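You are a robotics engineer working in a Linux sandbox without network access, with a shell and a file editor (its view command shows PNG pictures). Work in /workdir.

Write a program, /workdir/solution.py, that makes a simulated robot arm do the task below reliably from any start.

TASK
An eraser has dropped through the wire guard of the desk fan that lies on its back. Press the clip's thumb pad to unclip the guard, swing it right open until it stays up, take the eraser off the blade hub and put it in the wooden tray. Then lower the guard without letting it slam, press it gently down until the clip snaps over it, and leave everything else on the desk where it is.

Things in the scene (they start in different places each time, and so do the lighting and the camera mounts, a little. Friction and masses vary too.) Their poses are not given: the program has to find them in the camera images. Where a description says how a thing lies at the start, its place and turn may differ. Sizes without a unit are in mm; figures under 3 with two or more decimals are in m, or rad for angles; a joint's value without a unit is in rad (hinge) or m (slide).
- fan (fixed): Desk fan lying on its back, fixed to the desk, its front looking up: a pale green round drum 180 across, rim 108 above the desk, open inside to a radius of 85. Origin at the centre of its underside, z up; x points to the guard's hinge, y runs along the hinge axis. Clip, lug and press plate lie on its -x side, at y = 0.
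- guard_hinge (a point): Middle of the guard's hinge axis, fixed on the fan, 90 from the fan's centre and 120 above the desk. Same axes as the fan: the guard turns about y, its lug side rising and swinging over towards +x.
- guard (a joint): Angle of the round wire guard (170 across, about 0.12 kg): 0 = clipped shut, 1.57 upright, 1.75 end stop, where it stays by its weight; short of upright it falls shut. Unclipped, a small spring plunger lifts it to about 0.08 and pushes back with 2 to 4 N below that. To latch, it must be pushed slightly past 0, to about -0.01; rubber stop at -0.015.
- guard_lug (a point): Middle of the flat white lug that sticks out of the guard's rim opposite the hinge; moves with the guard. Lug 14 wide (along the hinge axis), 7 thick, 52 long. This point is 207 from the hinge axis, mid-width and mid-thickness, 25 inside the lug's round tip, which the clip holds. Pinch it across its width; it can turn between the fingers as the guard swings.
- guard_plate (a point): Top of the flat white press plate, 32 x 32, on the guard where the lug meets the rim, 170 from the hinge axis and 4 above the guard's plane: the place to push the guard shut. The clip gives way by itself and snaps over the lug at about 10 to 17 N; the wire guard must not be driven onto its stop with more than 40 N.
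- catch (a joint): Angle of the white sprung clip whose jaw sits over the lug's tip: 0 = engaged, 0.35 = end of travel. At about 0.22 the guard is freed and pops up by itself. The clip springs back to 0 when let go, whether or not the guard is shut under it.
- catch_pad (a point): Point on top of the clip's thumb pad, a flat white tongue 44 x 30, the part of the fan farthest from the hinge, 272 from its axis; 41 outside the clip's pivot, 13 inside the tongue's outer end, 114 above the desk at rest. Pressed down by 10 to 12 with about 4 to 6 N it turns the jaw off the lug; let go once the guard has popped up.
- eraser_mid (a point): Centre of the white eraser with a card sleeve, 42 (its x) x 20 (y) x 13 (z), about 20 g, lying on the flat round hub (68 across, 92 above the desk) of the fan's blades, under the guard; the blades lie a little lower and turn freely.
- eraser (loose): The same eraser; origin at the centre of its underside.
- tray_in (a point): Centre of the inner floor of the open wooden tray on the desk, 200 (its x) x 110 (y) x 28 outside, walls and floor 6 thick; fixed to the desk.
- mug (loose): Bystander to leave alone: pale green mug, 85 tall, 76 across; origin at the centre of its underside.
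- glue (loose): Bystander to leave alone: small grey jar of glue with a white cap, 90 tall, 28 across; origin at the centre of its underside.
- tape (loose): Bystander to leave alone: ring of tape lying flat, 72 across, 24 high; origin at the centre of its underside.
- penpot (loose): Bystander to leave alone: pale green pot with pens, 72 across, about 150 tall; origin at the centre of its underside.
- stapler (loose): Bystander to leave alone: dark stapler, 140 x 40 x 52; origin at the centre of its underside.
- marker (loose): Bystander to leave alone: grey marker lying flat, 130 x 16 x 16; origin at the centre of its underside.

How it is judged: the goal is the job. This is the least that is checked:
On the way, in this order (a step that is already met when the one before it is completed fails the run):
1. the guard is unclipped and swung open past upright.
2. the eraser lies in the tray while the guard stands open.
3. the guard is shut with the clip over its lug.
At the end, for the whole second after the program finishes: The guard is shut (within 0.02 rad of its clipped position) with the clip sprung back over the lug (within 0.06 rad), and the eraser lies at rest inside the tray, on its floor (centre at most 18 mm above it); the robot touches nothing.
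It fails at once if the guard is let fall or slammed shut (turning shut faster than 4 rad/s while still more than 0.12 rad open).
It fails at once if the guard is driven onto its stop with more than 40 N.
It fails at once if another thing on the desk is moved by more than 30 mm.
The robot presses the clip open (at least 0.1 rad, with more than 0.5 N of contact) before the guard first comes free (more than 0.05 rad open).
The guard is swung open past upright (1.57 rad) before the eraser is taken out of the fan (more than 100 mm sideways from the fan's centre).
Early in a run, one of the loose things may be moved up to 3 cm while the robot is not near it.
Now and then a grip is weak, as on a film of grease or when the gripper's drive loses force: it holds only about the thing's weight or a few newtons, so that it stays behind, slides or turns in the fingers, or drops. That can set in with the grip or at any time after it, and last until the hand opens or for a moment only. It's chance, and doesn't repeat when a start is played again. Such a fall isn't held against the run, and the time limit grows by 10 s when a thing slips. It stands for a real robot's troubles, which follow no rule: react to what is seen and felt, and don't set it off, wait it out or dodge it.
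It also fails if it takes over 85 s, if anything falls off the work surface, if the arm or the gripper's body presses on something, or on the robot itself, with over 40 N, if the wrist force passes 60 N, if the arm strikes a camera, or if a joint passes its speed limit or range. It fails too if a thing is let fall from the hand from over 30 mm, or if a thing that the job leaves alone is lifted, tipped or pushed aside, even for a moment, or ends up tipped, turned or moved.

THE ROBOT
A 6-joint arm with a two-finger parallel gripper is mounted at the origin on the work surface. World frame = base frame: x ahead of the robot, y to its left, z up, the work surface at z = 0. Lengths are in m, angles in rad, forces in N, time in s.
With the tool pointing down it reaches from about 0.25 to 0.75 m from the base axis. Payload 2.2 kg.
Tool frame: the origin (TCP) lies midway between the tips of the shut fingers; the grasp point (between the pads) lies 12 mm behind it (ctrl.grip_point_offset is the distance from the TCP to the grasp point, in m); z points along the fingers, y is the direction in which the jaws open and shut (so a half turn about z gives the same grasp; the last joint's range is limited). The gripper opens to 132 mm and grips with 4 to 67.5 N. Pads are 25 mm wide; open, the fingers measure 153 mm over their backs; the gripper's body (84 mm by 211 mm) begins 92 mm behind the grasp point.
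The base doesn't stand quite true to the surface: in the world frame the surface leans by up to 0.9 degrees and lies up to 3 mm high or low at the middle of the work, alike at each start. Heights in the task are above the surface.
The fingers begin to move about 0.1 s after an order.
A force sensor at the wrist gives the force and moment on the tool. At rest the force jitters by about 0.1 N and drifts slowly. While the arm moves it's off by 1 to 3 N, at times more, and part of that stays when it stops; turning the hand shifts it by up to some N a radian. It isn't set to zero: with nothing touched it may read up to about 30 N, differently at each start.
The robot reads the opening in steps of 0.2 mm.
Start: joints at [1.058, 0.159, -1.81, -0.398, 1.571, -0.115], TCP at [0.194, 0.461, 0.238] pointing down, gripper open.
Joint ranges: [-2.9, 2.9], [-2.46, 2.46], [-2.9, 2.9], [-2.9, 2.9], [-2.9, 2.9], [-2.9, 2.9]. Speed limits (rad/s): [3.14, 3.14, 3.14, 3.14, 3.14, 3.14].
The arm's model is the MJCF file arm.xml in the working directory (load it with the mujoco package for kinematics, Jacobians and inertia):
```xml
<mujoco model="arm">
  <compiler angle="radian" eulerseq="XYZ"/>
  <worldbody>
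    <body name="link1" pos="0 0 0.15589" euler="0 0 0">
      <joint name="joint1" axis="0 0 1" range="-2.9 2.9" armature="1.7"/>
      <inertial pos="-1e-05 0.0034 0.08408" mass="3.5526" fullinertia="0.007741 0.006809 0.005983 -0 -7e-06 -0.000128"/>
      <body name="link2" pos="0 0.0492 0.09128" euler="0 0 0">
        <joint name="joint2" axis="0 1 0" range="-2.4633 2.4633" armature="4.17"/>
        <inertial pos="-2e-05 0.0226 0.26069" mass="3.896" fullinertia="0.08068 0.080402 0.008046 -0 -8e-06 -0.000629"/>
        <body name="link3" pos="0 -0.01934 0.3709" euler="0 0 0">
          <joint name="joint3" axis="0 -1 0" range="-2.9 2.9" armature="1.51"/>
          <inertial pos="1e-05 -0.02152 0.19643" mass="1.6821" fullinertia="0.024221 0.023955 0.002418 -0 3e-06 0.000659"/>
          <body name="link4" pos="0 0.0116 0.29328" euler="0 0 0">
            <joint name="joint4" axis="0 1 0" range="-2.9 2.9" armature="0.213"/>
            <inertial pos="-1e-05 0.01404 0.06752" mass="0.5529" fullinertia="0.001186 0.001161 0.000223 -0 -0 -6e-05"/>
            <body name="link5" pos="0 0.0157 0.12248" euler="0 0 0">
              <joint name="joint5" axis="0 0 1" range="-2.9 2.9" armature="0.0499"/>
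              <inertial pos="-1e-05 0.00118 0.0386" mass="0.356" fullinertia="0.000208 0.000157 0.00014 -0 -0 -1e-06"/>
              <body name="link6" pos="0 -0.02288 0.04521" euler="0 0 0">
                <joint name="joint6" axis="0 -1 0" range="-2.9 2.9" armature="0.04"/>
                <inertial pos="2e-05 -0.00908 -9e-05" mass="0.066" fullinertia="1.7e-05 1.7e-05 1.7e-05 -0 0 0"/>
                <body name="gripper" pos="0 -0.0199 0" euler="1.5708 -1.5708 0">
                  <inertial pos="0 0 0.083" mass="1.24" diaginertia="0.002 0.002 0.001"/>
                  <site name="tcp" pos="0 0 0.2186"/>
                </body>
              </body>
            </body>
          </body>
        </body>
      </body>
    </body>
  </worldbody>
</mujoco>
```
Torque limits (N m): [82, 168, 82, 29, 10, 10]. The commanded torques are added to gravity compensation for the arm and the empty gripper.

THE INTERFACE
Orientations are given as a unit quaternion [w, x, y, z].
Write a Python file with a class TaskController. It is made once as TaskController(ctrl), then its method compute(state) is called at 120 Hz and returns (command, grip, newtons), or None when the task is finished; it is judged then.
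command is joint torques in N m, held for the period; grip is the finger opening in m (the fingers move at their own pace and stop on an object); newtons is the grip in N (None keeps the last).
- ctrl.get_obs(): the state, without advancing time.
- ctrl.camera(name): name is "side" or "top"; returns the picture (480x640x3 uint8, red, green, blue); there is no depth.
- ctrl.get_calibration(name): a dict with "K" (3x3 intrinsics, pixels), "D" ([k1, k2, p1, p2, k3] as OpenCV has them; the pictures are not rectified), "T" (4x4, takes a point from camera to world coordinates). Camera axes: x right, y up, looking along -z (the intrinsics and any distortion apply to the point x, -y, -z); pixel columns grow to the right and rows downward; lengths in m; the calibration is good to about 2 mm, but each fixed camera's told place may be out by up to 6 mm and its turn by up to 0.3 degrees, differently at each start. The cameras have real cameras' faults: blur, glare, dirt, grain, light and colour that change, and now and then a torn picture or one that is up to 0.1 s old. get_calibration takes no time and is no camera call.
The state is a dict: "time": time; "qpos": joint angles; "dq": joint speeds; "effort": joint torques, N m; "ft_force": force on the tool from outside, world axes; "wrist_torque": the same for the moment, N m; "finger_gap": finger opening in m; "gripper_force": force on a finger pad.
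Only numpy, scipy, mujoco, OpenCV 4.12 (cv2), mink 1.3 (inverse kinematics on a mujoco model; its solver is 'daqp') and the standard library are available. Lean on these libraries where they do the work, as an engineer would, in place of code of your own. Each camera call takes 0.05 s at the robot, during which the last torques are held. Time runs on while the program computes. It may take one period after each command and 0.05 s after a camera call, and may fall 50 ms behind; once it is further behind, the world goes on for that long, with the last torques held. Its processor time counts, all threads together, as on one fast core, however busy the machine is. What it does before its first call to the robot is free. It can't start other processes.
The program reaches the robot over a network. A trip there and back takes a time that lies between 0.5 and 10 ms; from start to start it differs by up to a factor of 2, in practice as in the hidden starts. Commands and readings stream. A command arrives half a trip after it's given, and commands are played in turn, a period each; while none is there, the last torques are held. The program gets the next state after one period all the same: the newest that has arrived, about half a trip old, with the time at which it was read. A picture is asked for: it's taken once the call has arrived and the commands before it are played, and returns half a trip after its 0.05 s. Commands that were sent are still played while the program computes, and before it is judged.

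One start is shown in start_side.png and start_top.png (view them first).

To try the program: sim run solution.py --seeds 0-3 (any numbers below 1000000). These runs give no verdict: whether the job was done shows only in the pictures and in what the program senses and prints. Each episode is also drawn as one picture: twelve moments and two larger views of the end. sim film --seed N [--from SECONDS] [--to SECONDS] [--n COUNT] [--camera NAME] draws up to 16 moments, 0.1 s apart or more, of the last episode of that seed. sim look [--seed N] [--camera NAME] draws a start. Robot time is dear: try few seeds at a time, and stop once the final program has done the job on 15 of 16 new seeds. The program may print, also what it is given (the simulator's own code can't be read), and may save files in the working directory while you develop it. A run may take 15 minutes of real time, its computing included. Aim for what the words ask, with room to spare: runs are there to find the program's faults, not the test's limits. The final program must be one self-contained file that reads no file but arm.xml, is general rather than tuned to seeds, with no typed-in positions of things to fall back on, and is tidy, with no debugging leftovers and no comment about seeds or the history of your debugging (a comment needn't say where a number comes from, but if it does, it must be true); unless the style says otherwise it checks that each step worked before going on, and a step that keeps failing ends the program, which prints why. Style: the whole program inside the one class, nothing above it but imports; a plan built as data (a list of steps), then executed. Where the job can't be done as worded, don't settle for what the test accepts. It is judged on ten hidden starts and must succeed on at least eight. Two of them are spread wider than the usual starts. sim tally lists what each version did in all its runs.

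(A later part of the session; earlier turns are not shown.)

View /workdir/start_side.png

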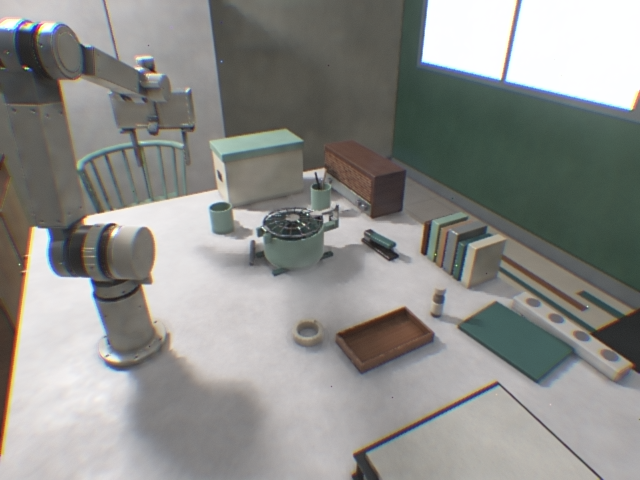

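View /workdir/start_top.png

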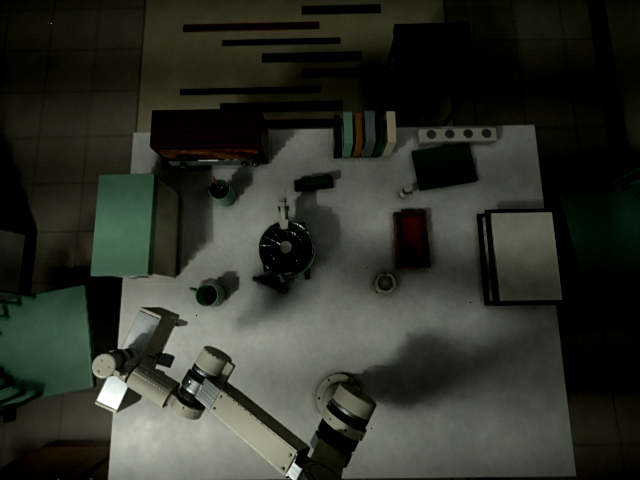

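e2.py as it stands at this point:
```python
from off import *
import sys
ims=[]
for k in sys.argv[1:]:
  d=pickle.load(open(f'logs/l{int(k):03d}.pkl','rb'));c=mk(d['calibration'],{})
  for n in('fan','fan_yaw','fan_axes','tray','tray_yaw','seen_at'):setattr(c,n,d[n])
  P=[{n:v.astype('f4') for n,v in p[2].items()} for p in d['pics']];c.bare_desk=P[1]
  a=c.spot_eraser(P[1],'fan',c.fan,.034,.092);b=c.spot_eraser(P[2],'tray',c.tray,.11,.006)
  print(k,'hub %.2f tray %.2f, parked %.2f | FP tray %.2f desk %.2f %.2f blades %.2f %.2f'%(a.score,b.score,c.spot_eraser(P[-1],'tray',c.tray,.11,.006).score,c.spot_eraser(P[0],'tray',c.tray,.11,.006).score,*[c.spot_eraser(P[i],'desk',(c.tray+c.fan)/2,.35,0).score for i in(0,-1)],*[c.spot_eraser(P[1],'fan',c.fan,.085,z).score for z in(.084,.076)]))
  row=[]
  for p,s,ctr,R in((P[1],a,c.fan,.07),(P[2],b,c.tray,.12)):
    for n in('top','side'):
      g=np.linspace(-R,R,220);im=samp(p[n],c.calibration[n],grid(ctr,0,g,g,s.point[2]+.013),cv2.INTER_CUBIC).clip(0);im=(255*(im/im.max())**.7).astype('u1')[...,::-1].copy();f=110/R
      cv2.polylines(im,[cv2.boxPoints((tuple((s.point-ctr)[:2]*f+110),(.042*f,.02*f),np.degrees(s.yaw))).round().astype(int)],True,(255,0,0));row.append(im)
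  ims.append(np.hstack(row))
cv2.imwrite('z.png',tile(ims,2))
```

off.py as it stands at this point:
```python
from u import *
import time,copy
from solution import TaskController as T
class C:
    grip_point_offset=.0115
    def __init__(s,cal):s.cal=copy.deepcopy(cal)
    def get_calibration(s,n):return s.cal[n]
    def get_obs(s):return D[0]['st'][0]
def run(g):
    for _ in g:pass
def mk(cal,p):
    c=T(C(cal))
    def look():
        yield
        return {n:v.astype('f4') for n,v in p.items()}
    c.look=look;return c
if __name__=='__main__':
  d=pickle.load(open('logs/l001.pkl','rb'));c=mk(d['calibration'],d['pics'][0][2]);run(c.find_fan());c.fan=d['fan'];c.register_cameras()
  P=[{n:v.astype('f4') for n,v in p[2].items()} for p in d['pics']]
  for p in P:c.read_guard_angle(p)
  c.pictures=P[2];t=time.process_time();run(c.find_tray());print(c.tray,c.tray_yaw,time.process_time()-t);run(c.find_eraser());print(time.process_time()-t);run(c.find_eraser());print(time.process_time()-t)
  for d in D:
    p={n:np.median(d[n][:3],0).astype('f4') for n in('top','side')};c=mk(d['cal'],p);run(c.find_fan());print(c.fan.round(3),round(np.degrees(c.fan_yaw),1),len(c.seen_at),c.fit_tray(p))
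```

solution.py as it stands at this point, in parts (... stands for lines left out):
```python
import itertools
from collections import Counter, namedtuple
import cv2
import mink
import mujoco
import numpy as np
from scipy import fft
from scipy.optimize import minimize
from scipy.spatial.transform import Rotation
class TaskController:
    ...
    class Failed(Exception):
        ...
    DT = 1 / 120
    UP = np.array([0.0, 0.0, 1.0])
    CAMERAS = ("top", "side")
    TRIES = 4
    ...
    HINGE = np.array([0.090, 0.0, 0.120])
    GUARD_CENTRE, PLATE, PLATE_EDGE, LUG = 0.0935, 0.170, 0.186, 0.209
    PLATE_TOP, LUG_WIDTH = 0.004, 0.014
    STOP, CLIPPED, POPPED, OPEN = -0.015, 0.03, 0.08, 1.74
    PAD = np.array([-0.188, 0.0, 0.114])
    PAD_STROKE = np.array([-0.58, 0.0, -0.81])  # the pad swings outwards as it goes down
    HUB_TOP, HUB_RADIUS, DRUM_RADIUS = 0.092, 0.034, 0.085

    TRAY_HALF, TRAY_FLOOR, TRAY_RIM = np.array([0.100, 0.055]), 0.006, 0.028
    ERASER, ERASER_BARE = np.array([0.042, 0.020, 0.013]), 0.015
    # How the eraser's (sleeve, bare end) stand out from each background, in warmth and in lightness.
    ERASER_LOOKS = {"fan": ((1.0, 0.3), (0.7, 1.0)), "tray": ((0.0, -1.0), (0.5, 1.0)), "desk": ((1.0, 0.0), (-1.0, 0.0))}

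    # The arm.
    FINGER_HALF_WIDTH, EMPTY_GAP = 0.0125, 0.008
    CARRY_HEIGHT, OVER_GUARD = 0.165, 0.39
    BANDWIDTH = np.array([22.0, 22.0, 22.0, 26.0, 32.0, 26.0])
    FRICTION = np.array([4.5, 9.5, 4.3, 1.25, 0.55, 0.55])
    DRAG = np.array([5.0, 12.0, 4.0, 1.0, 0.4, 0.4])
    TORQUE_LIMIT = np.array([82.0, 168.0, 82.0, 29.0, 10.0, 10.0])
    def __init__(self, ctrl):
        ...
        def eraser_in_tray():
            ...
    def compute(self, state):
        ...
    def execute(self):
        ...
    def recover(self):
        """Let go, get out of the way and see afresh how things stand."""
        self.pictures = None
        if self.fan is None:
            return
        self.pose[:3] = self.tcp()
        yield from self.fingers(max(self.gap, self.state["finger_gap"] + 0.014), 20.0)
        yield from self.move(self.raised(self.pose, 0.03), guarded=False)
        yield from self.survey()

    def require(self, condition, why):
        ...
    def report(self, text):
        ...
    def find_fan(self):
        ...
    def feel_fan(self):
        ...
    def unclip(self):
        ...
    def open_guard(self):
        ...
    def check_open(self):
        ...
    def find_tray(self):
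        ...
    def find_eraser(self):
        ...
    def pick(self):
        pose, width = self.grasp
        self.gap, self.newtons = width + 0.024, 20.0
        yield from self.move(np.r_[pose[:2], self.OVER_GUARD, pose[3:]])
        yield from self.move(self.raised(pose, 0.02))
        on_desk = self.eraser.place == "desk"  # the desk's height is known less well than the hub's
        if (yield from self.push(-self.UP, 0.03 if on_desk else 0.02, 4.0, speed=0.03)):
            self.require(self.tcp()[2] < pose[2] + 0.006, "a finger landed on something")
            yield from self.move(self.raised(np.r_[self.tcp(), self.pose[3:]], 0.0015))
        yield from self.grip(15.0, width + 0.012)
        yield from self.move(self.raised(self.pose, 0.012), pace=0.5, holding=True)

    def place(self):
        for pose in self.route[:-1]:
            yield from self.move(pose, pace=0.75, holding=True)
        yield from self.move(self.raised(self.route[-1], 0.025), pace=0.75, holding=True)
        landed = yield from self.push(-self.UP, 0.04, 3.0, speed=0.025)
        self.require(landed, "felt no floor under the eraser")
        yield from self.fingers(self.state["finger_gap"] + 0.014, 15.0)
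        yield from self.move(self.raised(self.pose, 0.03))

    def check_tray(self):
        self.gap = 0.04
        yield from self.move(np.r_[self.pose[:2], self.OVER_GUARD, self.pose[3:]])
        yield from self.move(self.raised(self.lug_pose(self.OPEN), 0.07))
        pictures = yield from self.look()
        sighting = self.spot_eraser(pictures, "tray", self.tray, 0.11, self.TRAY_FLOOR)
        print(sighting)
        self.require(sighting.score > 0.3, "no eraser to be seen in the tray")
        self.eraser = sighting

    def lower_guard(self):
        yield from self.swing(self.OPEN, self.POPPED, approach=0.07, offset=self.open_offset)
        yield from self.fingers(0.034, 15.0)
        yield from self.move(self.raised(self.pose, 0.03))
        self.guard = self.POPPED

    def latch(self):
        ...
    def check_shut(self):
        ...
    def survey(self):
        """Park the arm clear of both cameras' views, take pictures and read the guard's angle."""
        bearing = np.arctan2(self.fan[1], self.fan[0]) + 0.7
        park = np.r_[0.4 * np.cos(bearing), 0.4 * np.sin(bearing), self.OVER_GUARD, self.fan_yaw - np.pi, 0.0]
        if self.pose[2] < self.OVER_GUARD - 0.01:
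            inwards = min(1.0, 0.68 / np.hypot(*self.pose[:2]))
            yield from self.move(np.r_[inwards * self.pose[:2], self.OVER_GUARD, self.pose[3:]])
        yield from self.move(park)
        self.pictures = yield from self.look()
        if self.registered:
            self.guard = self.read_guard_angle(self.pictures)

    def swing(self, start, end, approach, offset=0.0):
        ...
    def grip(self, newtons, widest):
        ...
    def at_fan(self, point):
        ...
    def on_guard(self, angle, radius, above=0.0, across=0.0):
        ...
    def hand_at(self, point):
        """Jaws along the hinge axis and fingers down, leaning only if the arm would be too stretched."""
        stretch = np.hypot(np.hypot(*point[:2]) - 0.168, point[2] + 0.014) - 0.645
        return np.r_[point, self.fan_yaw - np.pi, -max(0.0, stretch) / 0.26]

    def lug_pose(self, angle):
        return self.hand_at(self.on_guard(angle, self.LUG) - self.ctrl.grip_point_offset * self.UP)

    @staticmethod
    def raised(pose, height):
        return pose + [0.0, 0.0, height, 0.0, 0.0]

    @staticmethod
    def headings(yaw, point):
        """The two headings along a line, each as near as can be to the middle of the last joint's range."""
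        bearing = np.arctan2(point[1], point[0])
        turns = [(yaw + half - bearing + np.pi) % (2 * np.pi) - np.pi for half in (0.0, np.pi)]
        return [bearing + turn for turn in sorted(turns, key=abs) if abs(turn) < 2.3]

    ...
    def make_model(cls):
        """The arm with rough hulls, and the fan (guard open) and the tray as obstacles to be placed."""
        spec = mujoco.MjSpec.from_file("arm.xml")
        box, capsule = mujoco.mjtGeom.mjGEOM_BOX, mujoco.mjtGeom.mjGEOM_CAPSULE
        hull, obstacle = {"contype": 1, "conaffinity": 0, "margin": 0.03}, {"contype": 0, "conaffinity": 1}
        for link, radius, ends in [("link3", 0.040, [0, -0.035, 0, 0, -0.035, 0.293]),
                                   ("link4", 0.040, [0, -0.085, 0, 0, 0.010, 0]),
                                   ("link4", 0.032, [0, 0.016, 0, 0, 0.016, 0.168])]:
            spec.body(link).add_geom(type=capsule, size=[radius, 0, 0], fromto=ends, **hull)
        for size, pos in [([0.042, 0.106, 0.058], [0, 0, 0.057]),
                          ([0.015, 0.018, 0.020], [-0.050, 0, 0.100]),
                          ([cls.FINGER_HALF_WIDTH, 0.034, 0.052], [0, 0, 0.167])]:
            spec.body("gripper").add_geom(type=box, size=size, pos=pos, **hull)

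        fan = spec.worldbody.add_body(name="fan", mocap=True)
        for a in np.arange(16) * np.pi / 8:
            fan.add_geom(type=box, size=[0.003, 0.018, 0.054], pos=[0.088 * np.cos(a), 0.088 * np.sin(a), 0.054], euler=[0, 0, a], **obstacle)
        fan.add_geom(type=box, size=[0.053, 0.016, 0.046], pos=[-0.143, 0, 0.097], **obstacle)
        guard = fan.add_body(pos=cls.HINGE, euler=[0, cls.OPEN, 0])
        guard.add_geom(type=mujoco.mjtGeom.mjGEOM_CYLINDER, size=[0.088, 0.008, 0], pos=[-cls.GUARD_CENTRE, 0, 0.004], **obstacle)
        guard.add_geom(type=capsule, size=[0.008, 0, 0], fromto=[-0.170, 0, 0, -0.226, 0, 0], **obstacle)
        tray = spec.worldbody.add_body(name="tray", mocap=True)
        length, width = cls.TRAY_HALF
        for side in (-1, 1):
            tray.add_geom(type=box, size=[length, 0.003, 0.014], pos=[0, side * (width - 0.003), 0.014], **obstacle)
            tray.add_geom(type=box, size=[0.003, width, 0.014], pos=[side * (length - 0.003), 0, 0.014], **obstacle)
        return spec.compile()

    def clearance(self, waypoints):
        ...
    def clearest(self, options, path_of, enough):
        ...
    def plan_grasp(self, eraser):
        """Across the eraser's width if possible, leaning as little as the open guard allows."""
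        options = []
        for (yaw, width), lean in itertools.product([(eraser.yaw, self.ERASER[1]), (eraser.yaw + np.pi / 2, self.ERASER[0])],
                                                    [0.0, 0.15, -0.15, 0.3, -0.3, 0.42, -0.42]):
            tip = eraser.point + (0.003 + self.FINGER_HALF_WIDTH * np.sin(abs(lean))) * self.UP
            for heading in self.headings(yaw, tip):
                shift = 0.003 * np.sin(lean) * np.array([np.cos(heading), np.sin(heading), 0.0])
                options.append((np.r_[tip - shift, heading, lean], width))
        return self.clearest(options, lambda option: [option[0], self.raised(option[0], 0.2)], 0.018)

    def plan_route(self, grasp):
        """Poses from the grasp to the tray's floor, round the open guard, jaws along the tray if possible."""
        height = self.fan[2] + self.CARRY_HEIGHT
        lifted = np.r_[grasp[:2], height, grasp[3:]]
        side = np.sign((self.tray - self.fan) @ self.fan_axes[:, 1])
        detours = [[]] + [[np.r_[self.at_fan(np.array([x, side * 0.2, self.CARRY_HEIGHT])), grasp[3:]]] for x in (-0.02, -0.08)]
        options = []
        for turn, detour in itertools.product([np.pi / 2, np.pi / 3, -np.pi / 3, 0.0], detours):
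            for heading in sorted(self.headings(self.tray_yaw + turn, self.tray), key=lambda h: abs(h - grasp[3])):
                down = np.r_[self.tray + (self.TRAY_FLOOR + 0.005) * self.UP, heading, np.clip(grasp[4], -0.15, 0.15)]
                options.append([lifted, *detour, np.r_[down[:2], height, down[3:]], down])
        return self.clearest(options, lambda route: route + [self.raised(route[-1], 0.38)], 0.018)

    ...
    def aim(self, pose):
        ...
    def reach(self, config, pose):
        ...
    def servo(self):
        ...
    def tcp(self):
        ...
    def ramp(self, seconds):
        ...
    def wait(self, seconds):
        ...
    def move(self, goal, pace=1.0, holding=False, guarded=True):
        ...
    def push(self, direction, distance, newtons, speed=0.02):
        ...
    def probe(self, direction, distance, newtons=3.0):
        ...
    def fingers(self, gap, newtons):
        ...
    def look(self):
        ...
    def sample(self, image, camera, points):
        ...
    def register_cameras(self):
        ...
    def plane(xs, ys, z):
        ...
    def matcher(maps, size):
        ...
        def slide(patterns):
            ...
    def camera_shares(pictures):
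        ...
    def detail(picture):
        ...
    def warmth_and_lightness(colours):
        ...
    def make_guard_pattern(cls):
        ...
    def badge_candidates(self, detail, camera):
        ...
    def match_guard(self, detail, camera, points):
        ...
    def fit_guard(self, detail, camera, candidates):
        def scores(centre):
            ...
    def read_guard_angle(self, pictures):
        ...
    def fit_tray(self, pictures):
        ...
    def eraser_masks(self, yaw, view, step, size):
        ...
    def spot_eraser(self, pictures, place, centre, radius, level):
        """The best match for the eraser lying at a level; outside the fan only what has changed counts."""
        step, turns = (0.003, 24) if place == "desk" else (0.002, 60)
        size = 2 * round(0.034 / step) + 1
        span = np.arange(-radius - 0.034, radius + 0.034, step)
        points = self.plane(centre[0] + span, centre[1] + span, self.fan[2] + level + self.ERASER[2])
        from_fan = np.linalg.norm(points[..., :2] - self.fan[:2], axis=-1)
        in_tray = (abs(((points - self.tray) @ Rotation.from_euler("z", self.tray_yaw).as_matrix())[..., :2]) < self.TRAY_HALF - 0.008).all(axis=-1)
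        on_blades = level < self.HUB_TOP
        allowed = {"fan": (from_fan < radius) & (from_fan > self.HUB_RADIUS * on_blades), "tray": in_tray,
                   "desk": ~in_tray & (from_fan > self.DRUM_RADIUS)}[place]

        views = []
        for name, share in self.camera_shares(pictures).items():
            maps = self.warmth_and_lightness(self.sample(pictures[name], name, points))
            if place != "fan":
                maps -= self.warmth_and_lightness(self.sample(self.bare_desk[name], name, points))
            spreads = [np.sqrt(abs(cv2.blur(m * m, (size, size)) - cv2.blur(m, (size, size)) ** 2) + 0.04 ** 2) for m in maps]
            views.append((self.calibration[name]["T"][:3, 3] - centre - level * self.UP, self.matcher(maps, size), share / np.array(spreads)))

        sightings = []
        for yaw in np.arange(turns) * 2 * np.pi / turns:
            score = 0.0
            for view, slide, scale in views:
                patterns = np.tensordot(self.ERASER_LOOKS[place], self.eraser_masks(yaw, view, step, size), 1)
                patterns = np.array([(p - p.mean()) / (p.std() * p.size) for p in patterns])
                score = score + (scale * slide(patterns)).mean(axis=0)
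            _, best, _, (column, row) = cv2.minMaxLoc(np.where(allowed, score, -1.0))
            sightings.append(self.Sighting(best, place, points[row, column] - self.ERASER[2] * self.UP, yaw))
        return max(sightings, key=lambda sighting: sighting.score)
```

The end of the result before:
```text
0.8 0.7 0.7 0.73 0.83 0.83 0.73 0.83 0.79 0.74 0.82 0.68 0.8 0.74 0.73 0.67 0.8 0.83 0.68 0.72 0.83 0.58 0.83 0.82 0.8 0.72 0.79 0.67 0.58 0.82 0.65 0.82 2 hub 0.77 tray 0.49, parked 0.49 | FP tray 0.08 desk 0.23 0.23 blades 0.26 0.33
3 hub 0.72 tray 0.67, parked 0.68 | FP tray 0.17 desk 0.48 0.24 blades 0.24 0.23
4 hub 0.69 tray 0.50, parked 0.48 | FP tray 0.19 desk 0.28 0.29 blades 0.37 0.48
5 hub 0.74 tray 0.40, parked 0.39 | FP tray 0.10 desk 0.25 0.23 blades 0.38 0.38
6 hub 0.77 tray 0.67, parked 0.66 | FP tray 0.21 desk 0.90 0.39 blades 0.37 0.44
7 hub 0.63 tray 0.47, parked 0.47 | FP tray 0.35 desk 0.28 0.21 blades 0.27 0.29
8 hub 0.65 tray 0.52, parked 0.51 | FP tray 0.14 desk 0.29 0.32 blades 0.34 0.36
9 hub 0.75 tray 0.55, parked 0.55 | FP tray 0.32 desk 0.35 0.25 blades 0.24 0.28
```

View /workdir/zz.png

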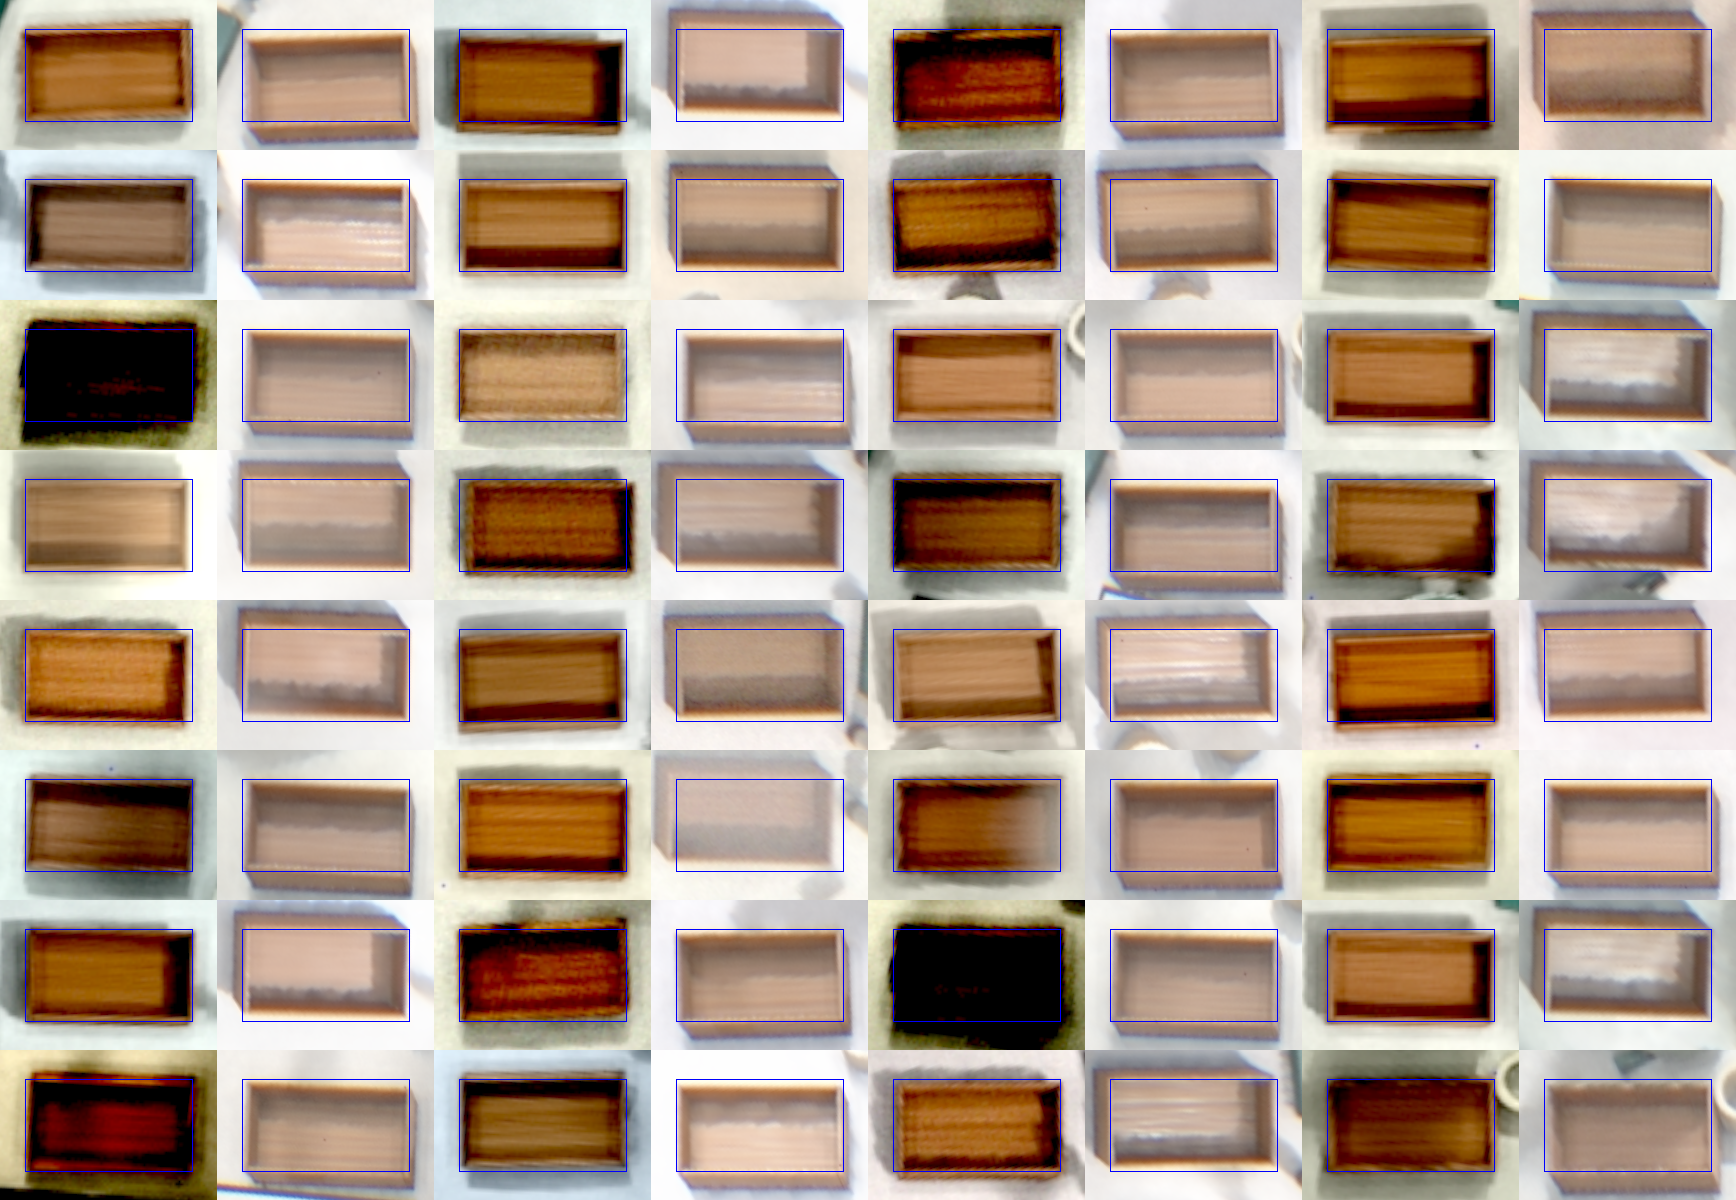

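```bash
cd /workdir; python - <<'E'
exec(open('ed.py').read())
rep('''"desk": ~in_tray & (from_fan > self.DRUM_RADIUS)}[place]''','''"desk": ~in_tray & (from_fan > self.DRUM_RADIUS)}[place]
        allowed &= (abs(points - centre)[..., :2] < radius).all(axis=-1)''')
rep('"tray": ((0.0, -1.0), (0.5, 1.0))','"tray": ((-0.25, -1.0), (0.5, 1.0))')
save()
E
OMP_NUM_THREADS=1 python e2.py 2 3 4 5 6 7 8 9
cat > inj.txt <<'E'

_B2=TaskController
class TaskController(_B2):
    t0=None
    def arm(s,n):
        if n in FAULT and n not in s.__dict__.setdefault('used',[]): s.used.append(n);s.t0=s.state['time']+FAULT[n]
    def open_guard(s): s.arm('open');yield from super().open_guard()
    def place(s): s.arm('place');yield from super().place()
    def lower_guard(s): s.arm('lower');yield from super().lower_guard()
    def compute(s,st):
        r=super().compute(st)
        if r and s.t0 and s.t0<st['time']<s.t0+.35:
            if not hasattr(s,'g0') or s.g0[0]!=s.t0: s.g0=(s.t0,st['finger_gap']);print('INJECT',st['time'],s.tcp().round(3))
            return r[0],s.g0[1]+.004,r[2]
        return r
E
cat > goi <<'E'
#!/bin/bash
cd /workdir; (cat solution.py wrap.txt; echo "FAULT=$2"; cat inj.txt) > inj.py; sim run inj.py --seeds $1
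E
chmod +x goi; ./goi 3 "{'place':2.3}" | cut -c1-900 | grep -v room;  ./goi 4 "{'open':3.2,'lower':3.6}" | cut -c1-200| grep -v room
```

```text
2 hub 0.77 tray 0.51, parked 0.51 | FP tray 0.08 desk 0.23 0.23 blades 0.26 0.33
3 hub 0.72 tray 0.70, parked 0.71 | FP tray 0.18 desk 0.28 0.24 blades 0.24 0.23
4 hub 0.69 tray 0.51, parked 0.49 | FP tray 0.18 desk 0.28 0.29 blades 0.37 0.48
5 hub 0.74 tray 0.40, parked 0.39 | FP tray 0.10 desk 0.22 0.23 blades 0.38 0.38
6 hub 0.77 tray 0.64, parked 0.64 | FP tray 0.19 desk 0.38 0.39 blades 0.37 0.44
7 hub 0.63 tray 0.50, parked 0.50 | FP tray 0.36 desk 0.23 0.21 blades 0.27 0.29
8 hub 0.65 tray 0.54, parked 0.53 | FP tray 0.14 desk 0.27 0.26 blades 0.34 0.36
9 hub 0.75 tray 0.57, parked 0.57 | FP tray 0.35 desk 0.27 0.25 blades 0.24 0.28
seed 3: stopped at 55.24 s: the arm or the gripper's body pressed on something with over 40 N (arm upper on guard_c0) (55.24 s, 1.62 s of it while the program computed)
  peaks (forces smoothed over 0.04 s; joint_speed as a share of its limit): {'wrist_N': 20.12, 'joint_speed': 0.8}
  printed:
      0.6 s  find the fan: done
      9.9 s  feel for the lug: done
     13.2 s  unclip the guard: done
     18.7 s  swing the guard open: done
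    guard 0.07119555085294159 -0.02
     21.1 s  see that it stays up: done
     21.2 s  find the tray: done
    [Sighting(score=0.7351936101913452, place='fan', point=array([0.5186489 , 0.10143928, 0.09097039]), yaw=np.float64(4.71238898038469))]
            3.00000000e-01]), np.float64(0.042))
            3.00000000e-01]), array([ 6.22098562e-01, -7.04799071e-02,  1.63970387e-01, -6.66133815e-16,
            3.00000000e-01]), array([ 0.416     , -0.27      ,  0.16397039, -1.57079633,  0.15      ]), array([ 0.416     , -0.27      ,  0.00997039, -1.57079633,  0.15      ])]
     21.4 s  find the eraser: done
     25.6 s  pick the eraser up: done
    INJECT 27.9083 [ 0.619 -0.074  0.164]
     29.9 s  put it in the tray: failed, the eraser slipped from the fingers
    guard 0.06337368839997748 -0.02
     34.6 s  see that it stays up: done
     34.6 s  find the tray: done
    [Sighting(score=0.31549036502838135, place='fan', point=array([0.5246489 , 0.09943928, 0.09097039]), yaw=np.float64(4.50294947014537)), Sighting(score=0.32928720116615295, place='fan', point=array([0.4556489 , 0.09043928, 0.08297039]), yaw=np.float64(4.71238898038469)), Sighting(score=0.33877047896385193, place='fan', point=array([0.4596489 , 0.09443928, 0.07497039]), yaw=np.float64(4.71238898038469)), Sighting(score=0.08477109670639038, place='tray', point=array([ 0.352     , -0.224     ,  0.00497039]), yaw=np.float64(4.50294947014537)), Sighting(score=0.7179252505302429, place='desk', point=array([ 0.68132445, -0.09328036, -0.00102961]), yaw=np.float64(0.7853981633974483))]
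     35.0 s  find the eraser: done
     38.8 s  pick the eraser up: failed, a finger landed on something
    guard 0.064006698507844 -0.02
     43.5 s  see that it stays up: done
     43.5 s  find the tray: done
    [Sighting(score=0.31624674797058105, place='fan', point=array([0.5246489 , 0.09943928, 0.09097039]), yaw=np.float64(4.50294947014537)), Sighting(score=0.330087810754776, place='fan', point=array([0.4556489 , 0.09043928, 0.08297039]), yaw=np.float64(4.71238898038469)), Sighting(score=0.3417963981628418, place='fan', point=array([0.4596489 , 0.09443928, 0.07497039]), yaw=np.float64(4.71238898038469)), Sighting(score=0.10783505439758301, place='tray', point=array([ 0.502     , -0.226     ,  0.00497039]), yaw=np.float64(4.084070449666731)), Sighting(score=0.7049626708030701, place='desk', point=array([ 0.68432445, -0.09628036, -0.00102961]), yaw=np.float64(0.7853981633974483))]
     44.0 s  find the eraser: done
     47.8 s  pick the eraser up: failed, a finger landed on something
    guard 0.06245265442807599 -0.02
     52.4 s  see that it stays up: done
     52.5 s  find the tray: done
    [Sighting(score=0.3172813951969147, place='fan', point=array([0.5246489 , 0.09943928, 0.09097039]), yaw=np.float64(4.50294947014537)), Sighting(score=0.3318178355693817, place='fan', point=array([0.4556489 , 0.09043928, 0.08297039]), yaw=np.float64(4.71238898038469)), Sighting(score=0.3422268331050873, place='fan', point=array([0.4596489 , 0.09443928, 0.07497039]), yaw=np.float64(4.71238898038469)), Sighting(score=0.16298045217990875, place='tray', point=array([ 0.386     , -0.3       ,  0.00497039]), yaw=np.float64(5.550147021341968)), Sighting(score=0.7193920016288757, place='desk', point=array([ 0.69032445, -0.10528036, -0.00102961]), yaw=np.float64(0.2617993877991494))]
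     52.9 s  find the eraser: done
seed 3 drawn, picture: /workdir/pics/film_37_3.png
1 run
seed 4: ran (59.86 s, 0.4 s of it while the program computed)
  peaks (forces smoothed over 0.04 s; joint_speed as a share of its limit): {'wrist_N': 15.29, 'joint_speed': 0.49}
  printed:
      0.6 s  find the fan: done
     10.4 s  feel for the lug: done
     13.7 s  unclip the guard: done
    INJECT 16.8917 [ 0.587 -0.008  0.272]
     17.4 s  swing the guard open: failed, the lug slipped from the fingers
    guard 0.5978697979073017 0.07500000000000001
     27.2 s  swing the guard open: done
    guard 0.056307073940297964 0.15500000000000005
     29.5 s  see that it stays up: done
     29.6 s  find the tray: done
    [Sighting(score=0.7198229432106018, place='fan', point=array([0.56432812, 0.02027907, 0.09126113]), yaw=np.float64(3.5604716740684323))]
     29.7 s  find the eraser: done
     34.0 s  pick the eraser up: done
     39.4 s  put it in the tray: done
    Sighting(score=0.44166117906570435, place='tray', point=array([ 0.506     , -0.252     ,  0.00526113]), yaw=np.float64(0.3141592653589793))
     42.6 s  see that it is in the tray: done
    INJECT 46.2333 [ 0.631 -0.048  0.211]
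     46.8 s  lower the guard: failed, the lug slipped from the fingers
    guard 0.5996931937261749 0.07500000000000001
     55.4 s  press the guard shut: done
    guard 0.6032495741826152 3.469446951953614e-18
     58.5 s  see that it is clipped: done
     58.5 s  the eraser is in the tray and the guard is clipped shut
    log 10
seed 4 drawn, picture: /workdir/pics/film_38_4.png
1 run
```

```bash
cd /workdir; sim film --seed 3 --from 36.5 --to 55.3 --n 12; sim film --seed 3 --from 34 --to 55.3 --n 4 --camera top
```

View /workdir/pics/film_37_3.png

```text
picture: /workdir/pics/part_0_3.png
picture: /workdir/pics/part_1_3.png
```

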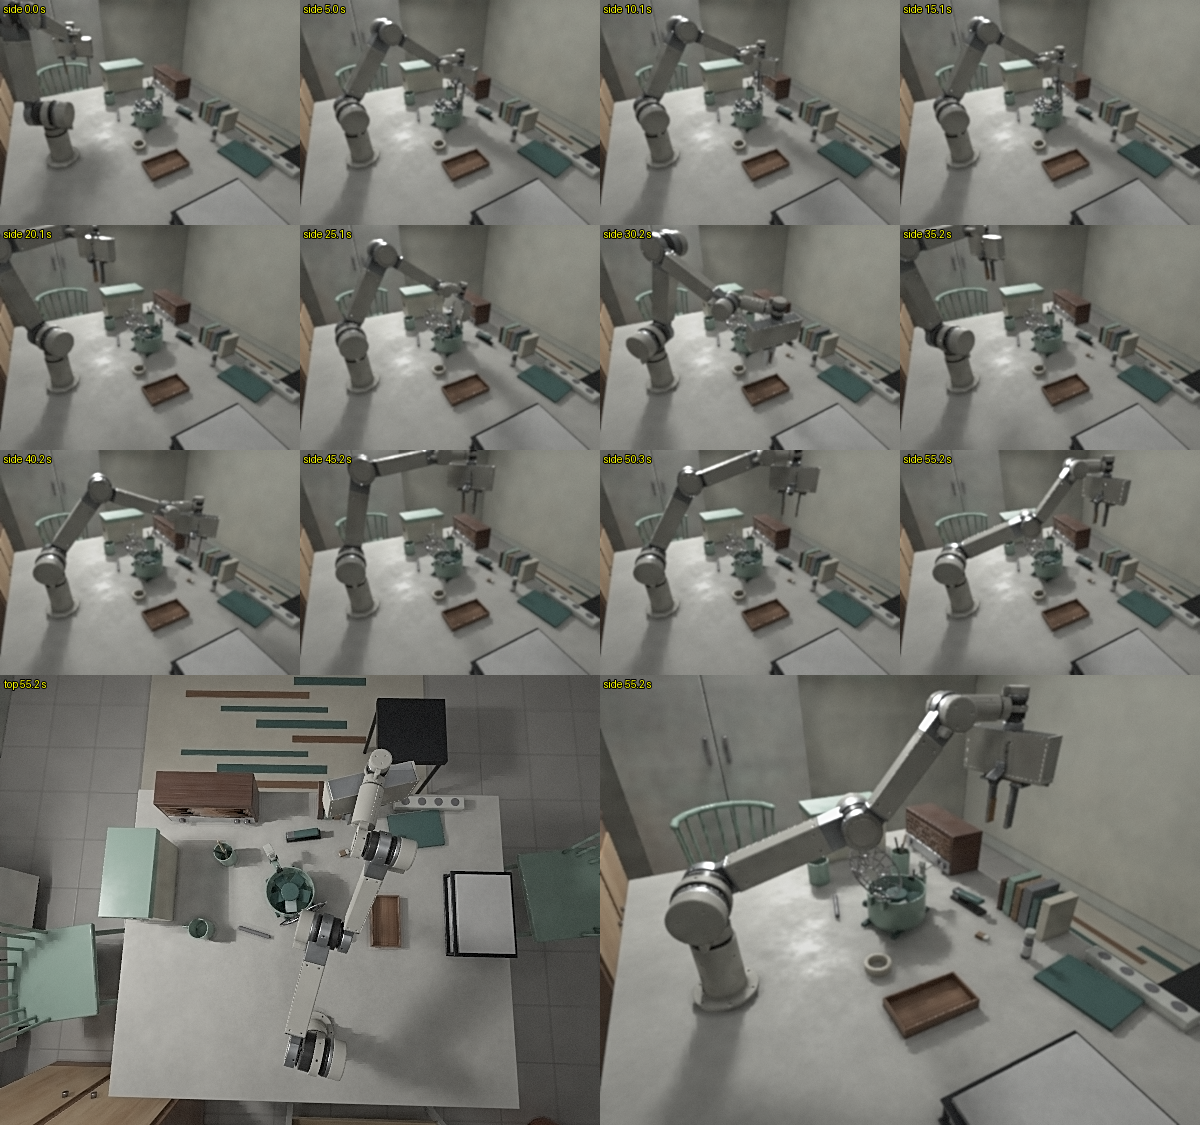

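```bash
cd /workdir; python - <<'E'
exec(open('ed.py').read())
rep('''        box, capsule = mujoco''','''        spec.joint("joint3").range[1] = -0.3  # keeps the elbow from flipping at full stretch
        box, capsule = mujoco''')
rep('''[("link3", 0.040,''','''[("link2", 0.060, [0, 0.030, 0.100, 0, 0.030, 0.371]),
                                   ("link3", 0.040,''')
rep('''    @staticmethod
    def headings(''','''    def carried(self, pose):
        """The pose lifted clear of the fan's rim and of everything on the desk."""
        return np.r_[pose[:2], max(pose[2], self.fan[2] + self.CARRY_HEIGHT), pose[3:]]

    def overhead(self, pose):
        """The pose lifted clear of the open guard too, upright and drawn in to where the arm reaches that high."""
        inwards = min(1.0, 0.62 / np.hypot(*pose[:2]))
        return np.r_[inwards * pose[:2], self.OVER_GUARD, pose[3], 0.0]

    @staticmethod
    def headings(''')
rep('''        yield from self.move(np.r_[pose[:2], self.OVER_GUARD, pose[3:]])
''','''        yield from self.move(self.overhead(pose))
        yield from self.move(self.carried(pose))
''')
rep('''        yield from self.move(self.raised(self.pose, 0.03))

    def check_tray''','''        yield from self.move(self.carried(self.pose))

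    def check_tray''')
rep("np.r_[self.pose[:2], self.OVER_GUARD, self.pose[3:]]","self.overhead(self.pose)")
rep('''            inwards = min(1.0, 0.68 / np.hypot(*self.pose[:2]))
            yield from self.move(np.r_[inwards * self.pose[:2], self.OVER_GUARD, self.pose[3:]])
''','''            yield from self.move(self.overhead(self.pose))
''')
rep("self.move(self.raised(self.pose, 0.03), guarded=False)","self.move(self.carried(self.raised(self.pose, 0.03)), guarded=False)")
rep("[option[0], self.raised(option[0], 0.2)]","[self.overhead(option[0]), self.carried(option[0]), option[0]]")
rep('''        height = self.fan[2] + self.CARRY_HEIGHT
        lifted = np.r_[grasp[:2], height, grasp[3:]]
''','')
rep("[lifted, *detour, np.r_[down[:2], height, down[3:]], down]","[self.carried(grasp), *detour, self.carried(down), down]")
rep("route + [self.raised(route[-1], 0.38)]","route + [route[-2], self.overhead(route[-1])]")
save()
s=open('wrap.txt').read()
s=s.replace("k=len(_o.listdir('/workdir/logs'));print('log',k)","k=s.__dict__.setdefault('k',len(_o.listdir('/workdir/logs')))\n        if not hasattr(s,'said'):\n            while _o.path.exists(f'/workdir/logs/l{k:03d}.pkl'):k+=1\n            s.k=k;s.said=1;print('log',k)")
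s=s.replace("    def dump(s):","    def recover(s):\n        yield from super().recover()\n        s.dump()\n    def dump(s):")
open('wrap.txt','w').write(s)
E
cat > pl.py <<'E'
from off import *
import io,contextlib
rng=np.random.default_rng(0);c=mk(D[0]['cal'],{});R=[]
from scipy.spatial.transform import Rotation as Ro
c.reach(c.config,np.array([.3,.28,.39,0,0]))
for i in range(150):
    c.fan=np.r_[rng.uniform(.42,.61),rng.uniform(-.07,.19),0];b=np.arctan2(c.fan[1],c.fan[0]);c.fan_yaw=np.pi+rng.uniform(-1.15,.7);c.fan_axes=Ro.from_euler('z',c.fan_yaw).as_matrix()
    while True:
        c.tray=np.r_[rng.uniform(.33,.65),rng.uniform(-.43,-.16),0];c.tray_yaw=rng.uniform(-.35,.35)
        if np.linalg.norm(c.tray-c.fan)>.18 and np.linalg.norm(c.tray-c.at_fan(c.PAD))>.15:break
    c.reach(c.config,np.array([.4*np.cos(b+.7),.4*np.sin(b+.7),.39,c.fan_yaw-np.pi,0]))
    e=c.Sighting(1,'fan',c.fan+np.r_[rng.uniform(-.013,.013,2),.092],rng.uniform(0,6.3));t=time.process_time();o=io.StringIO()
    try:
        with contextlib.redirect_stdout(o): g=c.plan_grasp(e);r=c.plan_route(g[0])
        L=[l.split() for l in o.getvalue().splitlines() if l.startswith('room')];R.append([float(L[0][2]),float(L[1][2]),time.process_time()-t,g[0][4],g[1]])
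    except c.Failed: print('FAIL',c.fan.round(2),round(c.fan_yaw-np.pi,2),c.tray.round(2),o.getvalue()[:60])
print(np.percentile(R,[0,2,10,50,90,100],axis=0).round(3))
E
OMP_NUM_THREADS=1 python pl.py; ./goi 3 "{'place':2.3}" | cut -c1-900
```

```text
FAIL [ 0.61 -0.    0.  ] 0.39 [ 0.39 -0.27  0.  ] room 6 0.03 (array([0.61278473, 0.0107511 , 0.10009701, 0.47
FAIL [0.56 0.04 0.  ] 0.67 [ 0.47 -0.2   0.  ] room 6 0.03 (array([0.56807882, 0.04057224, 0.10009701, 0.00
FAIL [0.56 0.08 0.  ] 0.66 [ 0.46 -0.16  0.  ] room 20 0.03 (array([0.54939197, 0.08434916, 0.10009701, 0.1
FAIL [0.57 0.01 0.  ] 0.43 [ 0.33 -0.26  0.  ] room 20 0.03 (array([ 0.56796215,  0.00876762,  0.10009701, 
FAIL [0.58 0.03 0.  ] 0.36 [ 0.42 -0.24  0.  ] room 6 0.03 (array([0.57687714, 0.03477507, 0.10009701, 0.08
[[ 0.011  0.013  0.02  -0.15   0.02 ]
 [ 0.017  0.018  0.03   0.     0.02 ]
 [ 0.019  0.022  0.057  0.     0.02 ]
 [ 0.025  0.03   0.15   0.3    0.02 ]
 [ 0.03   0.03   0.299  0.42   0.042]
 [ 0.03   0.03   0.642  0.42   0.042]]
seed 3: ran (65.97 s, 0.8 s of it while the program computed)
  peaks (forces smoothed over 0.04 s; joint_speed as a share of its limit): {'wrist_N': 45.11, 'joint_speed': 0.49}
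  printed:
      0.6 s  find the fan: done
      9.9 s  feel for the lug: done
     13.2 s  unclip the guard: done
     18.7 s  swing the guard open: done
    guard 0.07119555085294159 -0.02
     21.1 s  see that it stays up: done
     21.2 s  find the tray: done
    [Sighting(score=0.7351936101913452, place='fan', point=array([0.5186489 , 0.10143928, 0.09097039]), yaw=np.float64(4.71238898038469))]
    room 18 0.021793819115330168 (array([ 5.17762344e-01,  1.01439276e-01,  9.76643897e-02, -6.66133815e-16,
            3.00000000e-01]), np.float64(0.042))
    room 3 0.03 [array([ 5.17762344e-01,  1.01439276e-01,  1.63970387e-01, -6.66133815e-16,
            3.00000000e-01]), array([ 6.22098562e-01, -7.04799071e-02,  1.63970387e-01, -6.66133815e-16,
            3.00000000e-01]), array([ 0.416     , -0.27      ,  0.16397039, -1.57079633,  0.15      ]), array([ 0.416     , -0.27      ,  0.00997039, -1.57079633,  0.15      ])]
     21.3 s  find the eraser: done
     25.9 s  pick the eraser up: done
    INJECT 28.25 [ 0.619 -0.074  0.164]
     30.3 s  put it in the tray: failed, the eraser slipped from the fingers
    guard 0.06348511811711696 -0.02
    log 11
     34.9 s  see that it stays up: done
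     35.0 s  find the tray: done
    [Sighting(score=0.32181501388549805, place='fan', point=array([0.5246489 , 0.09943928, 0.09097039]), yaw=np.float64(4.50294947014537)), Sighting(score=0.32940560579299927, place='fan', point=array([0.4556489 , 0.09043928, 0.08297039]), yaw=np.float64(4.71238898038469)), Sighting(score=0.34073442220687866, place='fan', point=array([0.4596489 , 0.09443928, 0.07497039]), yaw=np.float64(4.71238898038469)), Sighting(score=0.11154204607009888, place='tray', point=array([ 0.426     , -0.304     ,  0.00497039]), yaw=np.float64(4.29350995990605)), Sighting(score=0.5495908856391907, place='desk', point=array([ 0.61232445, -0.09328036, -0.00102961]), yaw=np.float64(1.0471975511965976))]
    room 8 0.03 (array([ 0.61276773, -0.09251258,  0.00566439, -2.0943951 ,  0.3       ]), np.float64(0.02))
    room 1 0.03 [array([ 0.61276773, -0.09251258,  0.16397039, -2.0943951 ,  0.3       ]), array([ 0.416     , -0.27      ,  0.16397039, -1.57079633,  0.15      ]), array([ 0.416     , -0.27      ,  0.00997039, -1.57079633,  0.15      ])]
     35.3 s  find the eraser: done
     42.1 s  pick the eraser up: done
     48.6 s  put it in the tray: done
    Sighting(score=0.3688579201698303, place='tray', point=array([ 0.422     , -0.294     ,  0.00497039]), yaw=np.float64(4.29350995990605))
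     52.5 s  see that it is in the tray: done
     58.2 s  lower the guard: done
     61.6 s  press the guard shut: done
    guard 0.591946686046559 3.469446951953614e-18
     64.6 s  see that it is clipped: done
     64.6 s  the eraser is in the tray and the guard is clipped shut
seed 3 drawn, picture: /workdir/pics/film_39_3.png
1 run
```

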